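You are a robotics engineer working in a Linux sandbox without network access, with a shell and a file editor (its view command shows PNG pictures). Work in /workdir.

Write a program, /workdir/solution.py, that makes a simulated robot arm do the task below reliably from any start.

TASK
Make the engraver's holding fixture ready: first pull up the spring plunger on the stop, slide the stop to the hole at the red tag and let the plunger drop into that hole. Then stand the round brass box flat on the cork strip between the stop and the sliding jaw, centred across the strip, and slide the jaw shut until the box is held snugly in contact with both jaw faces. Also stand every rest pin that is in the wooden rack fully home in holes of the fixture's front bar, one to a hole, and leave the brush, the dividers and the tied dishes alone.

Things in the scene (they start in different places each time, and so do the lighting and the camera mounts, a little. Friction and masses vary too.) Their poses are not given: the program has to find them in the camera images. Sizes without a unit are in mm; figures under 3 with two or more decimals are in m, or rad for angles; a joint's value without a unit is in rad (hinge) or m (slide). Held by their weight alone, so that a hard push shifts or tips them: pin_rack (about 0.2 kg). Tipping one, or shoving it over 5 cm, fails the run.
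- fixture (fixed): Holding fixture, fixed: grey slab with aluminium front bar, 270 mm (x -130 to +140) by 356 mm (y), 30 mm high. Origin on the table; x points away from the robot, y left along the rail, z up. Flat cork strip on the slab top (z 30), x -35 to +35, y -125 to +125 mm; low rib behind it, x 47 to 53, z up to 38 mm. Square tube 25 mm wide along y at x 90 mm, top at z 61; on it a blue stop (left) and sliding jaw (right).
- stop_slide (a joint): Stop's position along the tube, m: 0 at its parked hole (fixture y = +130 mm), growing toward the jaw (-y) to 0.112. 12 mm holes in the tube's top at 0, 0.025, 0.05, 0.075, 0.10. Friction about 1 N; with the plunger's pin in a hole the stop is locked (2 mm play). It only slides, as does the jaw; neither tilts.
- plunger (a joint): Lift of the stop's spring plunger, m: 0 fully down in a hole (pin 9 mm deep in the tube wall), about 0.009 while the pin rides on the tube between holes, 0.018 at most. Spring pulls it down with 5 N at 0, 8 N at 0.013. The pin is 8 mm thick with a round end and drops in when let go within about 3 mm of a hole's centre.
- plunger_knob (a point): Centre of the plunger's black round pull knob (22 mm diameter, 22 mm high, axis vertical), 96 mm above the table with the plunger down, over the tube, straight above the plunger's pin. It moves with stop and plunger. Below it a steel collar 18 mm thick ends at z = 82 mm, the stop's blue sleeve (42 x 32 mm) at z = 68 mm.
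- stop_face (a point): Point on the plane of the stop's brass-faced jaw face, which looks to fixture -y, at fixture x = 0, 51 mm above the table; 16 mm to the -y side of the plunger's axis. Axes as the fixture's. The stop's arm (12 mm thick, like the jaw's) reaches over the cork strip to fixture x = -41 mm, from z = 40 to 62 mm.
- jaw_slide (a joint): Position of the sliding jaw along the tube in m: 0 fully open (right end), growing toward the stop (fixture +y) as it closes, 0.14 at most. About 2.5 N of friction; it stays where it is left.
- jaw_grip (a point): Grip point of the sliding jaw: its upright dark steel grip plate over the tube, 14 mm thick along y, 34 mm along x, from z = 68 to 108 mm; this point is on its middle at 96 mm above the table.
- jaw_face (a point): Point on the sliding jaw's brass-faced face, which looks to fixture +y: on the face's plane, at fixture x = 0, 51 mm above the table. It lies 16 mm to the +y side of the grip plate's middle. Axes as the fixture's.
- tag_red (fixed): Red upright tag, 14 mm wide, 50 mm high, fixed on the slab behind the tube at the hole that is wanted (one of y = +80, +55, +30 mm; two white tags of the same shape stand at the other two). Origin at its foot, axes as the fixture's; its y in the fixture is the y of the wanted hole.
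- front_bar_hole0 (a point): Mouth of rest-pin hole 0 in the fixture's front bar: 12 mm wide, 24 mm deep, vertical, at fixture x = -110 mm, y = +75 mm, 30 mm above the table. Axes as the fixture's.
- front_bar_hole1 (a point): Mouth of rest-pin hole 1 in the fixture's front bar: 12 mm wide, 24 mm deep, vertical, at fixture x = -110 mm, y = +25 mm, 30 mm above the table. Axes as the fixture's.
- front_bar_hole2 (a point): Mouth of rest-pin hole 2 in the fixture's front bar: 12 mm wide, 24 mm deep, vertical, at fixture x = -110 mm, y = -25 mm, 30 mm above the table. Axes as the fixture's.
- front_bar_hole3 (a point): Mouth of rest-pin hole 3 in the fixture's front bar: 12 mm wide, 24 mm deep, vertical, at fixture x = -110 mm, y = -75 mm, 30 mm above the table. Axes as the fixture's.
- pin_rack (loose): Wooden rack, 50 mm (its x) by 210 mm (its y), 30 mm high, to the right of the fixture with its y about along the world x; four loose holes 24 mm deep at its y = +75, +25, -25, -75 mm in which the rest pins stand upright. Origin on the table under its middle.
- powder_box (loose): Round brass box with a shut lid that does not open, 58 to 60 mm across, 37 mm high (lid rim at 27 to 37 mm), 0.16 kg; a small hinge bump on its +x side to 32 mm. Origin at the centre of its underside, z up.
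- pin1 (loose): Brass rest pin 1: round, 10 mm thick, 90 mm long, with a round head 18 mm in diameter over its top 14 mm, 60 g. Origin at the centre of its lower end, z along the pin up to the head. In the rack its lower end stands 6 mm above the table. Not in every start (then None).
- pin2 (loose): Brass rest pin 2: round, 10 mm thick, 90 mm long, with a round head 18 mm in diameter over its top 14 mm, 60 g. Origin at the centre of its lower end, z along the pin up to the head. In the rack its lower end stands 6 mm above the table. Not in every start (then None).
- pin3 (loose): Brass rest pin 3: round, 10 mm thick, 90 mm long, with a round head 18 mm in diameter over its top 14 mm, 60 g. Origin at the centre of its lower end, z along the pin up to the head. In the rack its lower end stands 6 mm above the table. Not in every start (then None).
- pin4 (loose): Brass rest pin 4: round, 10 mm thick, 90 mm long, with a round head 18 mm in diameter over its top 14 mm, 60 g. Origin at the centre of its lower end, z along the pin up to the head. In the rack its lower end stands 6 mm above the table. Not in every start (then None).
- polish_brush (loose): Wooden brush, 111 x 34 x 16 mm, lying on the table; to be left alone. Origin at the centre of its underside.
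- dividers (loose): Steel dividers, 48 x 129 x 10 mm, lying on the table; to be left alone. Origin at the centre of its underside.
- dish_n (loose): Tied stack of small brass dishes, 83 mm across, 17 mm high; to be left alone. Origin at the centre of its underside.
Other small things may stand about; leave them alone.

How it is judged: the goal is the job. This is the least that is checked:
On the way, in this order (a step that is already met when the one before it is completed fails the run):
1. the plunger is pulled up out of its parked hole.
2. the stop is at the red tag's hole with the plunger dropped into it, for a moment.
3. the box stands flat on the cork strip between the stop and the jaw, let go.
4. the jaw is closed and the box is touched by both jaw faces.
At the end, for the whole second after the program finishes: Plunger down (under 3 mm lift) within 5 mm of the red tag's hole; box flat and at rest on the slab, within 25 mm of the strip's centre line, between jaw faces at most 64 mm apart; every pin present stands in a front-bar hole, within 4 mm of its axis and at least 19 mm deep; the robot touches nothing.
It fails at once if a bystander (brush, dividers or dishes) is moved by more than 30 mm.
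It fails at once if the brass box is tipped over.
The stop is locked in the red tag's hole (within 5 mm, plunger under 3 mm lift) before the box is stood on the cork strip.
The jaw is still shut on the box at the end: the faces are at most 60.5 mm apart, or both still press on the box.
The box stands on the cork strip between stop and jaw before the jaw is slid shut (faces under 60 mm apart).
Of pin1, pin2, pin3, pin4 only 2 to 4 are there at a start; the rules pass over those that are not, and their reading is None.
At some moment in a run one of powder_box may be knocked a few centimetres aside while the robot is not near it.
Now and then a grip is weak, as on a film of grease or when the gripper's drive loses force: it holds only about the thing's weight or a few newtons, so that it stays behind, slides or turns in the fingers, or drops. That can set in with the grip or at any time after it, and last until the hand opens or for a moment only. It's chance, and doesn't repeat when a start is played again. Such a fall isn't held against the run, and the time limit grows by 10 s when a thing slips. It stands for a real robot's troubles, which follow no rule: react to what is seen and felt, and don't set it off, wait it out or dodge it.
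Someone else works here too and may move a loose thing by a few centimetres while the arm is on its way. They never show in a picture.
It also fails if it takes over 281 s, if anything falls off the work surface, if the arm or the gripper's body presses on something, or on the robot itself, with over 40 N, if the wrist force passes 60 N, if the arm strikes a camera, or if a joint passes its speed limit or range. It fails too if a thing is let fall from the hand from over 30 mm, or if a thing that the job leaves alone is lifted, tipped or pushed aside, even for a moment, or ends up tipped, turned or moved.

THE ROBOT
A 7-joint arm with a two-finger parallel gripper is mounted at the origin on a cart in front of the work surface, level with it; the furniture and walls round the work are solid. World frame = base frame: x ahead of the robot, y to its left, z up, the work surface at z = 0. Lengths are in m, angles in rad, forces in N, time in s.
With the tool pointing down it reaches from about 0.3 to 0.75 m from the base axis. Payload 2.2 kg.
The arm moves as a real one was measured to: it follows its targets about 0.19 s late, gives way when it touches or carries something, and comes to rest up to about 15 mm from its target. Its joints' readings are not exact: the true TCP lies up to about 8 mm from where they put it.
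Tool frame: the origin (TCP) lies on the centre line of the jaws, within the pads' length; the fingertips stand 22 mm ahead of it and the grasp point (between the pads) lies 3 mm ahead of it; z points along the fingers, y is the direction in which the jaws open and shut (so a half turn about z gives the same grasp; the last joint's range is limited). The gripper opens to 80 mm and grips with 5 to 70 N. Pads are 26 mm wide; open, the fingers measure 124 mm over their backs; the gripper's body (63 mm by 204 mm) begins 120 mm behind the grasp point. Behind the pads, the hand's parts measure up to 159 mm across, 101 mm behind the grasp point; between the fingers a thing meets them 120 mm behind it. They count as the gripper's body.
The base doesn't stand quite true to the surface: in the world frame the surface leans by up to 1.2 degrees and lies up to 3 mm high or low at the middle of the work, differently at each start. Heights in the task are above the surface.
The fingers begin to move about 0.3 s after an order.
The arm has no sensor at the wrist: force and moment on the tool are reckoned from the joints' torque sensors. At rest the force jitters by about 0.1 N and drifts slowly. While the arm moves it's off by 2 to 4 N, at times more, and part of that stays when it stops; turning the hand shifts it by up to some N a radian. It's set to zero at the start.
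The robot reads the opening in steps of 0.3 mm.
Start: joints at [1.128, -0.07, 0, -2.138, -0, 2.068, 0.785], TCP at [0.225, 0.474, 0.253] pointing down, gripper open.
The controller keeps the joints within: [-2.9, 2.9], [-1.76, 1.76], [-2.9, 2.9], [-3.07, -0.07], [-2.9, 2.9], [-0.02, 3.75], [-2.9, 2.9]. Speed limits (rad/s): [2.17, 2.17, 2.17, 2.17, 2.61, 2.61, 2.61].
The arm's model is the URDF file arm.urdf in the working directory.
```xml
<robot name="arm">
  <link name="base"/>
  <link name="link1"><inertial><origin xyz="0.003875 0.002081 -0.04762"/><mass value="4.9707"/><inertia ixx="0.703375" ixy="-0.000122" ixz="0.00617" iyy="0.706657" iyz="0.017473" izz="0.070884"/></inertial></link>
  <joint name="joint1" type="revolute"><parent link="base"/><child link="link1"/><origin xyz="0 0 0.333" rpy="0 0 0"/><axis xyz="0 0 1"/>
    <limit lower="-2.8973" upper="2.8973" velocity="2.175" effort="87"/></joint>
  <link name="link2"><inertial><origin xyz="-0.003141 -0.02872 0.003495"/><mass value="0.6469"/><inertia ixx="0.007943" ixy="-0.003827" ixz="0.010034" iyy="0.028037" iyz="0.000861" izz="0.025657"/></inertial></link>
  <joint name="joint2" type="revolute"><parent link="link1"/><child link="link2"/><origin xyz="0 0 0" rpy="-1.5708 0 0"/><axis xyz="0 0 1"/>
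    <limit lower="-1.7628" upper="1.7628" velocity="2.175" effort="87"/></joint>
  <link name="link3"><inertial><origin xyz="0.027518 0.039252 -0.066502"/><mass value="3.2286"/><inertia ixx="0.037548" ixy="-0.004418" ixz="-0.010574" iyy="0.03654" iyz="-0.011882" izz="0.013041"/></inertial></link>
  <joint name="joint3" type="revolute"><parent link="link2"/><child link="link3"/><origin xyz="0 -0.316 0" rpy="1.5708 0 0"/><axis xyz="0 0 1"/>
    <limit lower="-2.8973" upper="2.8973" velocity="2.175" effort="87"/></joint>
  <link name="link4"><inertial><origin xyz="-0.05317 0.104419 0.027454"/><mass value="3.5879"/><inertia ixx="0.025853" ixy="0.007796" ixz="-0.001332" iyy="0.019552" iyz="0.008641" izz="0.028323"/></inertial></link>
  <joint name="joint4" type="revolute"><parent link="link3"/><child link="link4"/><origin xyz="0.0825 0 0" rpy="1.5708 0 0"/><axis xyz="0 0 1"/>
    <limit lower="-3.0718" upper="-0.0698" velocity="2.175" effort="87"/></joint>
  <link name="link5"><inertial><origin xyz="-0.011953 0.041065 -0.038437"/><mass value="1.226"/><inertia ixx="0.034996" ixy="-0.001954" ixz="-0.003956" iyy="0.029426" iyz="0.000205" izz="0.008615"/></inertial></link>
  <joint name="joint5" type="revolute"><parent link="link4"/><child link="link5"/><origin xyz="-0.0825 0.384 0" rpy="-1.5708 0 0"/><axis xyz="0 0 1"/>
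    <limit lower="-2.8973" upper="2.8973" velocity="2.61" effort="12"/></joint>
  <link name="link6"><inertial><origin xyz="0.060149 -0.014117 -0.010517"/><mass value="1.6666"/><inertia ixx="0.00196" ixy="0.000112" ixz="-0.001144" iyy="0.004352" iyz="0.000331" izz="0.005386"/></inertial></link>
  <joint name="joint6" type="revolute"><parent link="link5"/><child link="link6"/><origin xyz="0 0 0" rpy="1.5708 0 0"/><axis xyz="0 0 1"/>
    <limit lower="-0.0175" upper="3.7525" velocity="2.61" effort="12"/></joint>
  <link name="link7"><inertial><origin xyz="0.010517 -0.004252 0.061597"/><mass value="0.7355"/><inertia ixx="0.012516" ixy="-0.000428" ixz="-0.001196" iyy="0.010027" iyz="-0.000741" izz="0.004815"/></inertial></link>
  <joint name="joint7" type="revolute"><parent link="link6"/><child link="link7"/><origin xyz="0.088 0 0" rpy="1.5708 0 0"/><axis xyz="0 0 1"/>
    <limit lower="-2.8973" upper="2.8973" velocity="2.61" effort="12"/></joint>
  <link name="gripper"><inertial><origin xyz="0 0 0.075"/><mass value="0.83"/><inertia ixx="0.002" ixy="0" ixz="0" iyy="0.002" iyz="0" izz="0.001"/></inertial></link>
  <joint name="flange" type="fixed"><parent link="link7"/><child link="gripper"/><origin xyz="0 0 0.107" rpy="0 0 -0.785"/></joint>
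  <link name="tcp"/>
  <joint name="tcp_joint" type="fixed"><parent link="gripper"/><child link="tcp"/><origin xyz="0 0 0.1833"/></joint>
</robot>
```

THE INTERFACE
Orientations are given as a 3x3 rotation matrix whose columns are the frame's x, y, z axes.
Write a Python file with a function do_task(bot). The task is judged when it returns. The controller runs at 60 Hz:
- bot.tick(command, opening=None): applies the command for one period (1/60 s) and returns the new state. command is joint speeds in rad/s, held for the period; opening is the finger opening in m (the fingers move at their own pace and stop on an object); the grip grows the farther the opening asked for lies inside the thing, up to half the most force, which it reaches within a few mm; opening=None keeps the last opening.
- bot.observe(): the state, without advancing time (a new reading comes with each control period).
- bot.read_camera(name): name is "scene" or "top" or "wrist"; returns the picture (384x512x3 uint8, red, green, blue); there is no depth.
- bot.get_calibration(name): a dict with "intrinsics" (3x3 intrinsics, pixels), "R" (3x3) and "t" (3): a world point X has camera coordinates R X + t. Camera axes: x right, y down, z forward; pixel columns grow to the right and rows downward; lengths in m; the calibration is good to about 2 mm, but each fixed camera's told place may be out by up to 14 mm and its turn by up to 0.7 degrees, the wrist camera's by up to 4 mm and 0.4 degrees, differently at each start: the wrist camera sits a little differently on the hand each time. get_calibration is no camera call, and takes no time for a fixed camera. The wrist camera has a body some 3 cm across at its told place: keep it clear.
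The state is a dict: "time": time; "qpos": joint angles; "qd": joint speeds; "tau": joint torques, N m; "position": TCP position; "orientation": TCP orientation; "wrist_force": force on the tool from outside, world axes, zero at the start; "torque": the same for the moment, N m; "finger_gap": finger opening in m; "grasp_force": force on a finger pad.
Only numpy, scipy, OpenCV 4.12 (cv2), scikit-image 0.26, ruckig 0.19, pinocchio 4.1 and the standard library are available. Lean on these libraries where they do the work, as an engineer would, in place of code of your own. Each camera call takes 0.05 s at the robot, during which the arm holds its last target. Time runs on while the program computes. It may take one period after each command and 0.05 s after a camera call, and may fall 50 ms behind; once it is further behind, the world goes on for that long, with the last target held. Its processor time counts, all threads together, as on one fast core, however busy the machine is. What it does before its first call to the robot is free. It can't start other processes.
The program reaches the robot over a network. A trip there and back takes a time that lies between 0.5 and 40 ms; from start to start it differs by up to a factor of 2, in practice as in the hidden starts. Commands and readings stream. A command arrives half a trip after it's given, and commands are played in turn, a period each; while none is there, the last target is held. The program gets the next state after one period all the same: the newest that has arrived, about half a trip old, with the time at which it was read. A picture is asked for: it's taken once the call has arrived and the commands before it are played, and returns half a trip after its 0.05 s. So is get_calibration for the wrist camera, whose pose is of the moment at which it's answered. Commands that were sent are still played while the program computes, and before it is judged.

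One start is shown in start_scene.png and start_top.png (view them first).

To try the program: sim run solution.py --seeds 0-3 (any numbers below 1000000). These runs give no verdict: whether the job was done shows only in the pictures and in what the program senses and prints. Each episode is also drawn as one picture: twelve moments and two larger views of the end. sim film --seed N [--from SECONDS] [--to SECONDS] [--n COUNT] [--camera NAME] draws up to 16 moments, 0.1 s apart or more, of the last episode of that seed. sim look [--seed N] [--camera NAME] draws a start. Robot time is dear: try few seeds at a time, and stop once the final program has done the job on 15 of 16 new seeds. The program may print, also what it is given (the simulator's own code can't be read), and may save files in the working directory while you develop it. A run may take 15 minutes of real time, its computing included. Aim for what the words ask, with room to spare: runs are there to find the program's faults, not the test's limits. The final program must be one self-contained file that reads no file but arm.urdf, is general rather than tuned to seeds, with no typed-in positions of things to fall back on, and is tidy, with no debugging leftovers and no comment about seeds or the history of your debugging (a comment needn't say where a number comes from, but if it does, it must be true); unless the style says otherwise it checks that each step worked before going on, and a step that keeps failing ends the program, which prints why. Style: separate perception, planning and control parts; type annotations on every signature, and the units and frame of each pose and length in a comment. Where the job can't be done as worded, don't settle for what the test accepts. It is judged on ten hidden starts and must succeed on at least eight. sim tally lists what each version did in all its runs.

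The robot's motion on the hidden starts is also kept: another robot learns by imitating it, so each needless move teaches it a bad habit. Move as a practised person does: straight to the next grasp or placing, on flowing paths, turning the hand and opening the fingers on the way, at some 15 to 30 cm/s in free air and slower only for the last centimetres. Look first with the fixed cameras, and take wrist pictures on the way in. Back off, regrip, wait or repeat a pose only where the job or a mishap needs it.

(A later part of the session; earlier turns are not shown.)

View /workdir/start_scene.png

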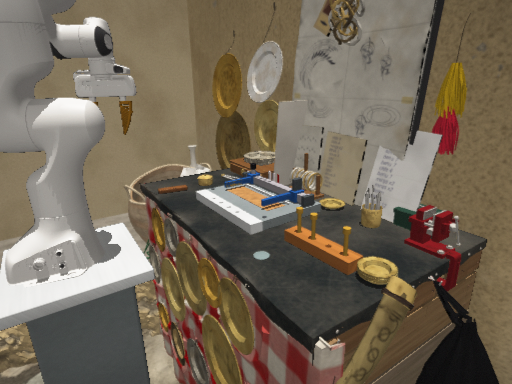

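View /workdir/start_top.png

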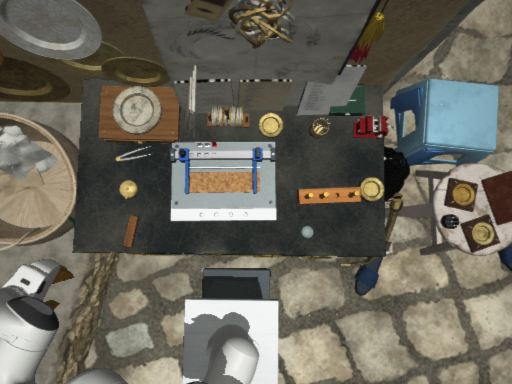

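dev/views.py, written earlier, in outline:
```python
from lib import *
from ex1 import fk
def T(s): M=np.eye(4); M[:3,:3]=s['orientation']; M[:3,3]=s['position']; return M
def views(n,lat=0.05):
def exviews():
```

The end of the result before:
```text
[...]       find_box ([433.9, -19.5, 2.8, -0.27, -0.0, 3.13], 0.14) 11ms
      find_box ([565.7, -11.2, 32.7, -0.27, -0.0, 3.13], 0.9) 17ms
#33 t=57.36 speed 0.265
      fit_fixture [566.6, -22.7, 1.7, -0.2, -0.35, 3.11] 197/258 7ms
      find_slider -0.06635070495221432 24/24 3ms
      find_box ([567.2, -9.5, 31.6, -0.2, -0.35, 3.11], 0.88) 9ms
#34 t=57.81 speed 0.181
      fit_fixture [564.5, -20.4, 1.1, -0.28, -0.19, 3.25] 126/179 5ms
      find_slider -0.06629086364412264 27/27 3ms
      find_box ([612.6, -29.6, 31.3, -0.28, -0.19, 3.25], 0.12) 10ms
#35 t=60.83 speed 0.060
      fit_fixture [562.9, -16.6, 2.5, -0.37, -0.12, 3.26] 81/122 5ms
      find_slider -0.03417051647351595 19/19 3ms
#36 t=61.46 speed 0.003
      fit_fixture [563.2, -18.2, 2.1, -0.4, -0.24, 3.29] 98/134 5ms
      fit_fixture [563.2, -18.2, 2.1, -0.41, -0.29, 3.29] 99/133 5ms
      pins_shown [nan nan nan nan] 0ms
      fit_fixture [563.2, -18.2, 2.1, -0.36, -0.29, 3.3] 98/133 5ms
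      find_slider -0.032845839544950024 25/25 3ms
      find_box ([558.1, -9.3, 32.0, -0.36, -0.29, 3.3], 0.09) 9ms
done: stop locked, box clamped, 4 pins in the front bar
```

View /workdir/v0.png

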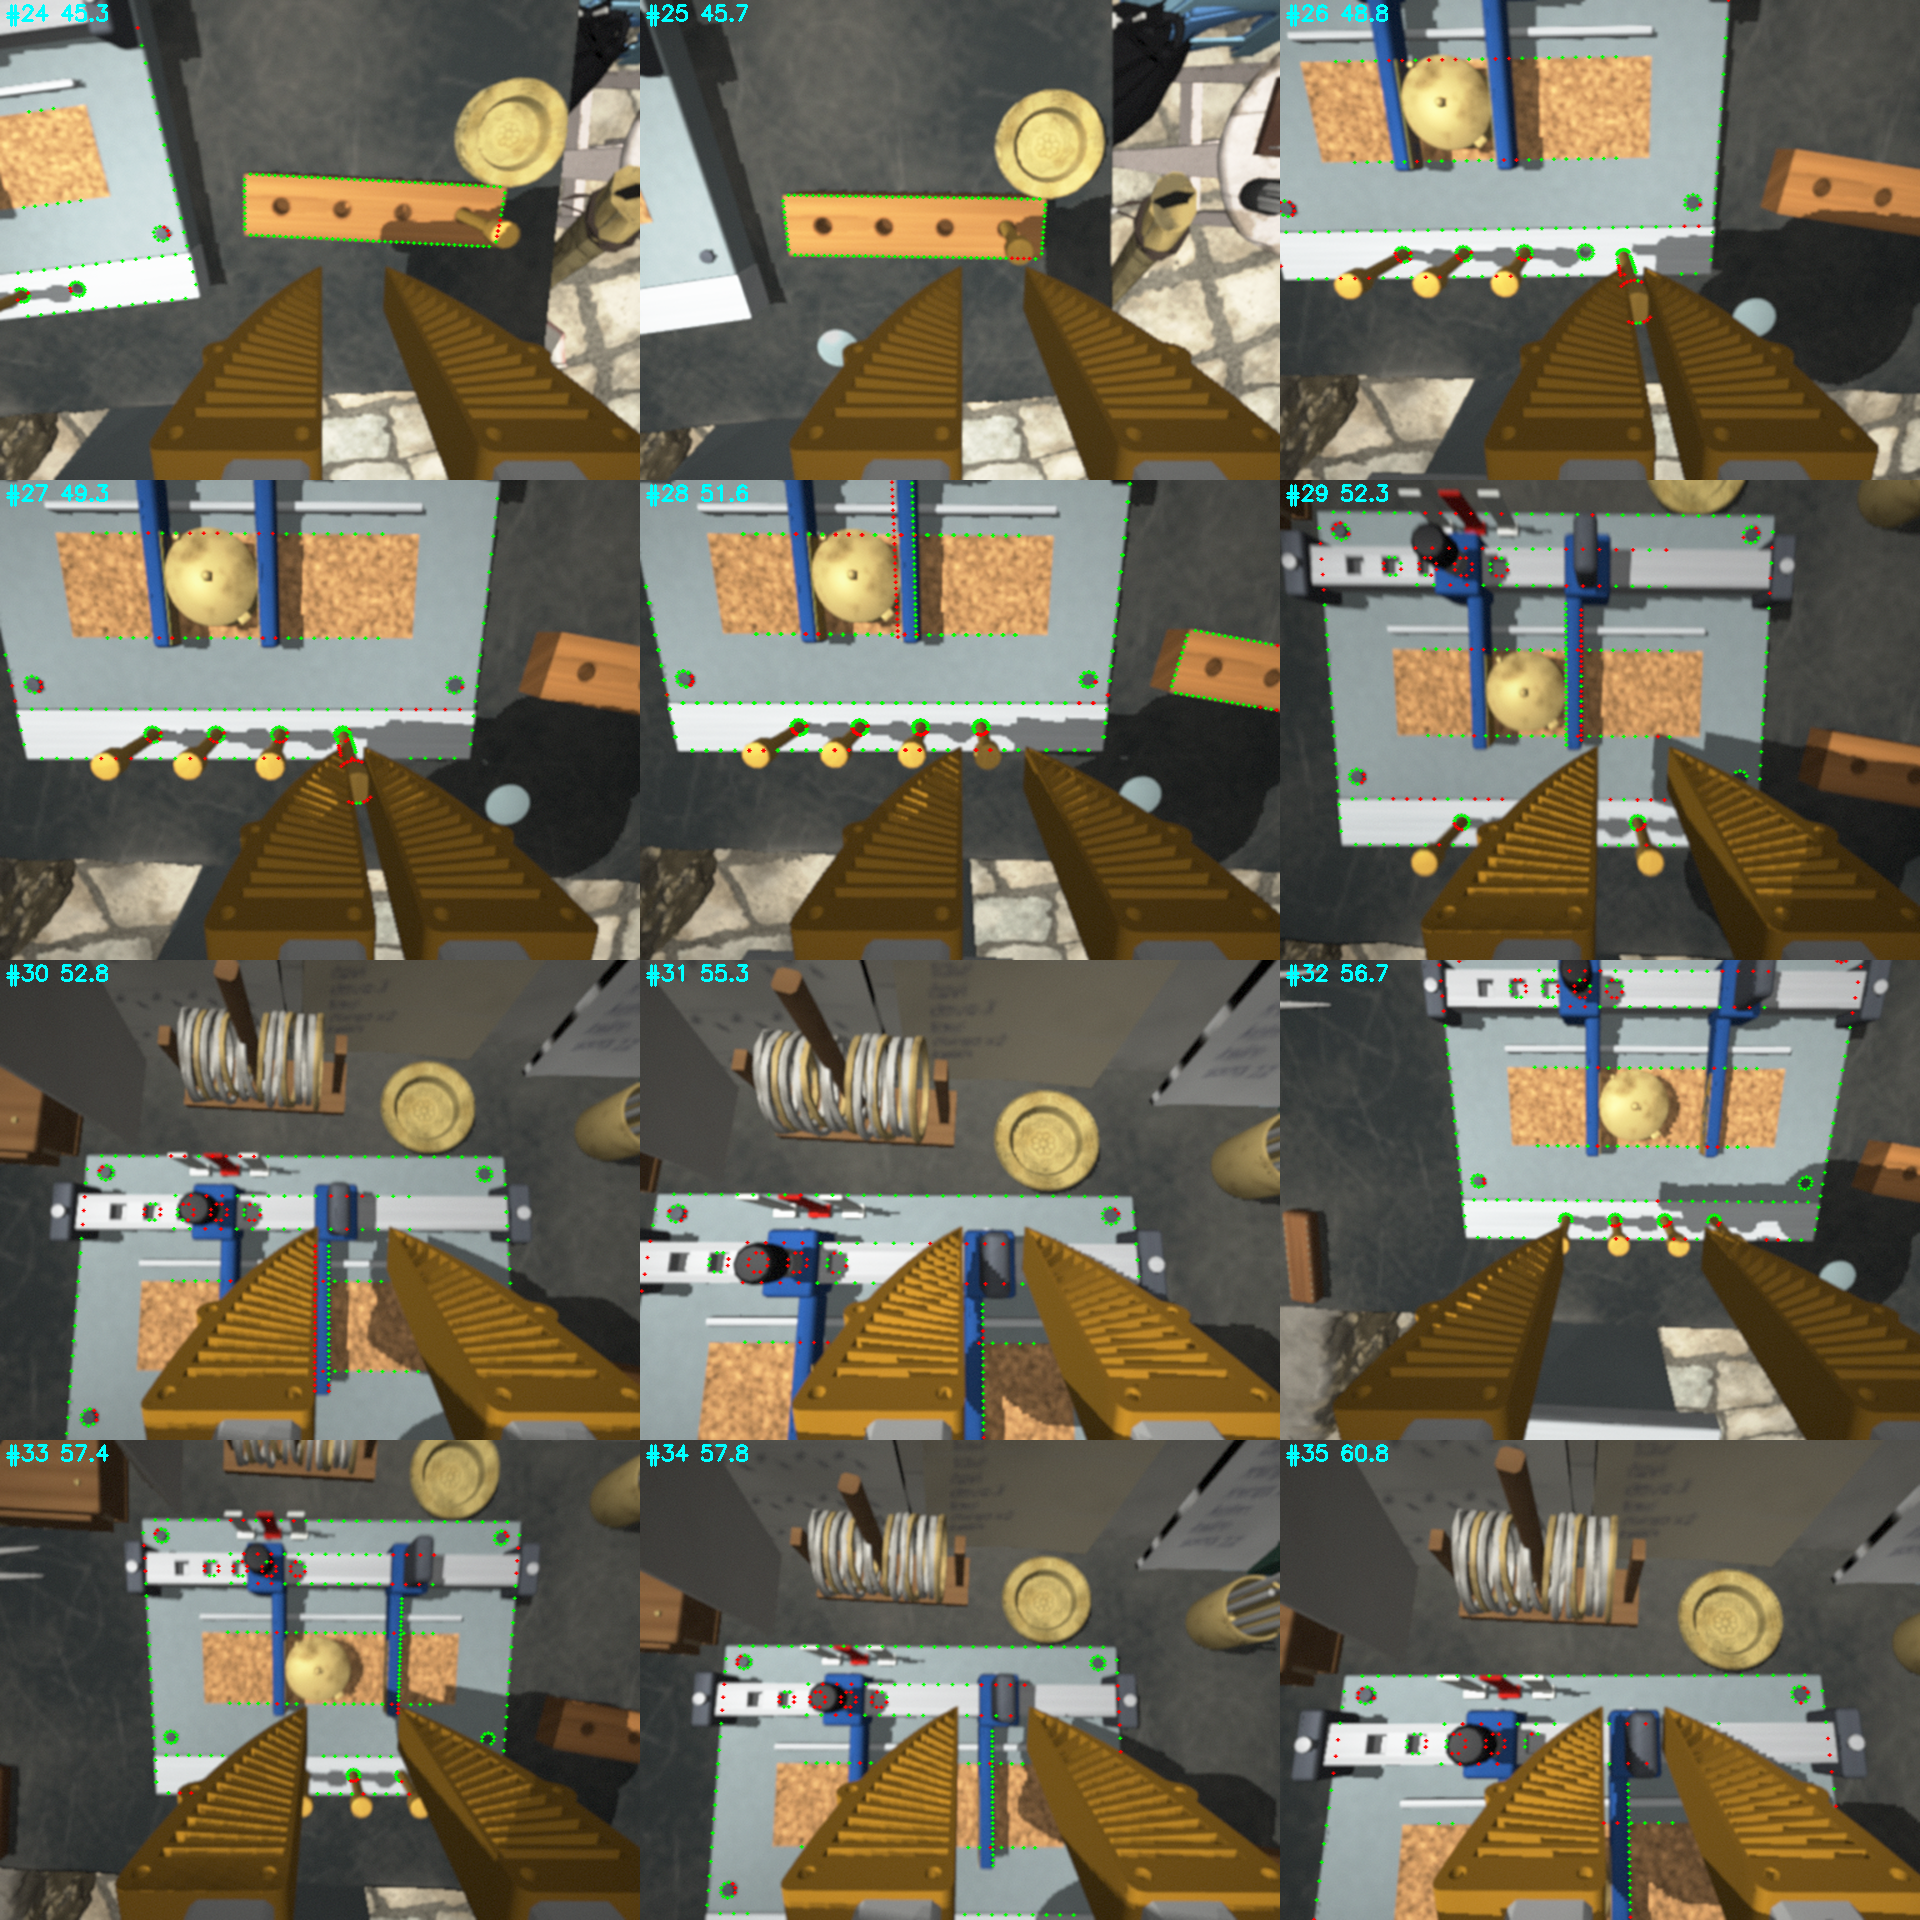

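```bash
cd /workdir; wc -l src/*; grep -n "^def \|^class \|    def " src/1_perc.py src/4_task.py src/2_plan.py src/3_ctrl.py| awk '{print $2,$3}' | sort | uniq -d; cat > dev/t5.py <<'E'
import sys; sys.path.insert(0,'dev')
from views import *
for n in sys.argv[1:]:
  V=views(n,.046); s=S.Scene(V[0]); print(n,s.tag_y); s.box=S.make_pose((0,s.tag_y-.045,.03))
  for k,v in enumerate(V[1:],1):
    if not s.see_fixture(v): continue
    F=s.fixture; eye=S.local(F,v.eye)
    if k<9 or eye[0]>0.02 or abs(eye[1])>.13: continue
    out=[]; t=s.tag_y+.002; j=t-.091
    for y,sg in((t-.005,1),(t-.015,-1),(j+.015,1),(j+.005,-1)):
        e=S.line((-.035*sg+.01,y,.062),(.035*sg+.01,y,.062),20,-S.BLUE); p,m=S.fit_edges(v,lambda p:S.placed(F@S.make_pose((0,p[0],0)),e),[.005],(3,2))
        out.append(p[0]*1e3 if m.sum()>10 else np.nan)
    s.see_box(v); print(k,'eye',eye*1e3,'stop back/face, jaw face/back',np.array(out),'box',s.box[:2,3]*1e3)
E
python dev/t5.py r22764506 r22763095 r22194935;  python dev/replay.py r22763095 22 46 | awk '/t=2[2-9]/{f=1} /t=4[7-9]/{f=0} f' | grep -v -e hue_of -e _rack
```

View /workdir/v0.png

```text
   92 src/0_head.py
  705 src/1_perc.py
  216 src/2_plan.py
  218 src/3_ctrl.py
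  455 src/4_task.py
 1686 total
def __init__(self,
def found(view:
r22764506 0.055
15 eye [-25.96  64.9  299.46] stop back/face, jaw face/back [ 1.39 -0.16  1.1   0.79] box [ 3. 10.]
16 eye [-28.23  97.85 292.81] stop back/face, jaw face/back [0.56 0.23 1.73 1.03] box [3. 9.]
19 eye [-28.01  15.54 300.89] stop back/face, jaw face/back [0.7  0.45 1.61 1.35] box [ 3. 13.]
20 eye [-30.96  47.26 294.56] stop back/face, jaw face/back [1.14 0.4  1.83 1.55] box [ 3. 11.]
23 eye [-29.31 -34.71 301.89] stop back/face, jaw face/back [0.35 0.28 1.36 1.19] box [ 3. 15.]
24 eye [-33.01  -4.19 294.89] stop back/face, jaw face/back [0.69 0.37 1.68 1.36] box [ 3. 14.]
27 eye [-27.39 -88.51 302.6 ] stop back/face, jaw face/back [0.1  0.06 1.08 2.23] box [ 3. 16.]
28 eye [-32.46 -55.03 295.05] stop back/face, jaw face/back [0.26 0.04 1.28 2.1 ] box [ 3. 15.]
29 eye [-35.68 -54.94 308.04] stop back/face, jaw face/back [0.45 0.3  1.42 2.22] box [ 3. 16.]
30 eye [  8.73 -40.35 316.54] stop back/face, jaw face/back [0.49 0.35 1.41 2.03] box [ 2. 15.]
33 eye [  2.34  38.39 364.48] stop back/face, jaw face/back [0.72 0.24  nan  nan] box [ 2. 11.]
r22763095 0.055
13 eye [-98.08  -5.41 357.98] stop back/face, jaw face/back [nan nan nan nan] box [ 2. 13.]
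14 eye [-55.82 -77.56 354.86] stop back/face, jaw face/back [-0.41 -0.52  1.04  1.38] box [ 3. 15.]
29 eye [-26.27 -34.95 301.06] stop back/face, jaw face/back [0.58 0.18 1.7  0.56] box [ 2. 15.]
30 eye [-34.16  -4.42 292.13] stop back/face, jaw face/back [0.75 0.33 1.62 1.1 ] box [ 3. 13.]
33 eye [-26.51 -83.89 301.23] stop back/face, jaw face/back [ 0.31 -0.22  1.49  1.72] box [ 2. 16.]
34 eye [-33.74 -55.55 293.33] stop back/face, jaw face/back [ 0.49  0.16  1.81 -1.87] box [ 2. 15.]
35 eye [-38.42 -56.29 305.96] stop back/face, jaw face/back [ 0.66  0.35  1.89 -1.67] box [ 2. 15.]
r22194935 0.03
12 eye [-21.78  11.15 300.87] stop back/face, jaw face/back [1.08 1.08 2.06 2.14] box [  2. -13.]
13 eye [-33.01  41.98 286.1 ] stop back/face, jaw face/back [0.6  1.34  nan 2.4 ] box [  3. -14.]
16 eye [-24.88 -33.78 301.81] stop back/face, jaw face/back [1.31 1.11 2.5  1.94] box [  3. -11.]
17 eye [-35.37  -6.07 286.1 ] stop back/face, jaw face/back [1.35 1.31  nan 2.21] box [  3. -12.]
20 eye [-23.11 -86.25 303.38] stop back/face, jaw face/back [ 1.52  0.81  2.31 -0.8 ] box [ 2. -9.]
21 eye [-35.05 -56.18 287.06] stop back/face, jaw face/back [1.43 1.03 2.93 1.58] box [  3. -10.]
22 eye [-37.76 -57.59 304.28] stop back/face, jaw face/back [1.5  1.12 2.47 1.5 ] box [  3. -10.]
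#12 t=24.69 speed 0.004
      fit_fixture [540.8, 6.8, -0.2, -0.72, -0.66, 0.43] 143/181 5ms
      fit_fixture [540.7, 6.6, -0.2, -0.58, -0.57, 0.42] 144/181 5ms
      fit_fixture [540.7, 6.6, -0.2, -0.52, -0.52, 0.42] 145/181 5ms
      pins_shown [0. 0. 0. 0.] 0ms
      find_lying_pin ([578.6, -182.0, 1.8, 0.82, -0.82, -179.58], 0.02) 76ms
      find_lying_pin ([465.5, -104.4, 30.1, -0.12, -0.78, -72.58], 0.91) 76ms
#13 t=25.62 speed 0.168
      find_lying_pin ([464.9, -105.7, 30.1, -0.12, -0.78, -72.58], 0.89) 166ms
#14 t=26.17 speed 0.118
      find_lying_pin ([465.8, -105.3, 30.1, -0.12, -0.78, -72.58], 0.88) 167ms
#15 t=33.05 speed 0.149
      find_lying_pin ([564.2, 372.1, -3.3, -0.81, -0.04, 84.41], 0.78) 165ms
#16 t=33.79 speed 0.086
      find_lying_pin ([561.2, 372.0, -3.4, -0.81, -0.04, 84.41], 0.84) 163ms
#17 t=38.38 speed 0.062
      fit_fixture [538.4, 1.6, -3.1, -0.9, -0.72, 0.3] 123/168 6ms
      fit_held_pin [-13.8, -0.3, 10.8, -166.93, 0.58, 64.71] 24/37 4ms
#18 t=39.15 speed 0.079
      fit_fixture [537.9, 4.0, -4.0, -0.68, -0.77, 0.45] 112/164 5ms
      fit_held_pin [-13.2, -0.1, 10.8, -167.06, 0.64, 64.09] 33/37 4ms
#19 t=39.44 speed 0.004
      fit_fixture [537.9, 4.3, -3.5, -0.64, -0.75, 0.47] 113/164 6ms
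      fit_held_pin [-13.2, -0.1, 10.8, -167.13, 0.64, 63.9] 33/37 4ms
the pin has not gone into its hole yet
#20 t=40.79 speed 0.005
      fit_fixture [538.2, 3.8, -3.4, -0.57, -0.75, 0.47] 105/157 6ms
      fit_held_pin [-13.2, -0.1, 10.9, -167.03, 0.69, 63.96] 33/37 4ms
#21 t=41.14 speed 0.011
      fit_fixture [538.0, 4.2, -3.7, -0.64, -0.75, 0.45] 110/164 6ms
      fit_held_pin [-13.1, -0.1, 10.7, -166.98, 0.72, 63.93] 33/37 4ms
the pin has not gone into its hole yet
#22 t=42.46 speed 0.005
      fit_fixture [538.3, 3.9, -3.3, -0.61, -0.71, 0.48] 106/157 5ms
      fit_held_pin [-13.2, -0.1, 10.8, -166.97, 0.65, 64.25] 33/37 4ms
#23 t=42.81 speed 0.003
      fit_fixture [538.0, 4.1, -3.7, -0.64, -0.72, 0.46] 111/164 5ms
      fit_held_pin [-13.2, -0.1, 10.8, -167.03, 0.63, 64.22] 33/37 4ms
the pin has not gone into its hole yet
#24 t=44.17 speed 0.005
      fit_fixture [538.3, 3.8, -3.2, -0.63, -0.77, 0.5] 102/157 6ms
      fit_held_pin [-13.3, -0.1, 10.9, -166.99, 0.65, 64.24] 33/37 4ms
#25 t=44.52 speed 0.021
      fit_fixture [538.0, 4.2, -3.6, -0.7, -0.74, 0.5] 114/164 6ms
      fit_held_pin [-13.1, -0.0, 10.7, -167.05, 0.68, 63.9] 33/37 4ms
```

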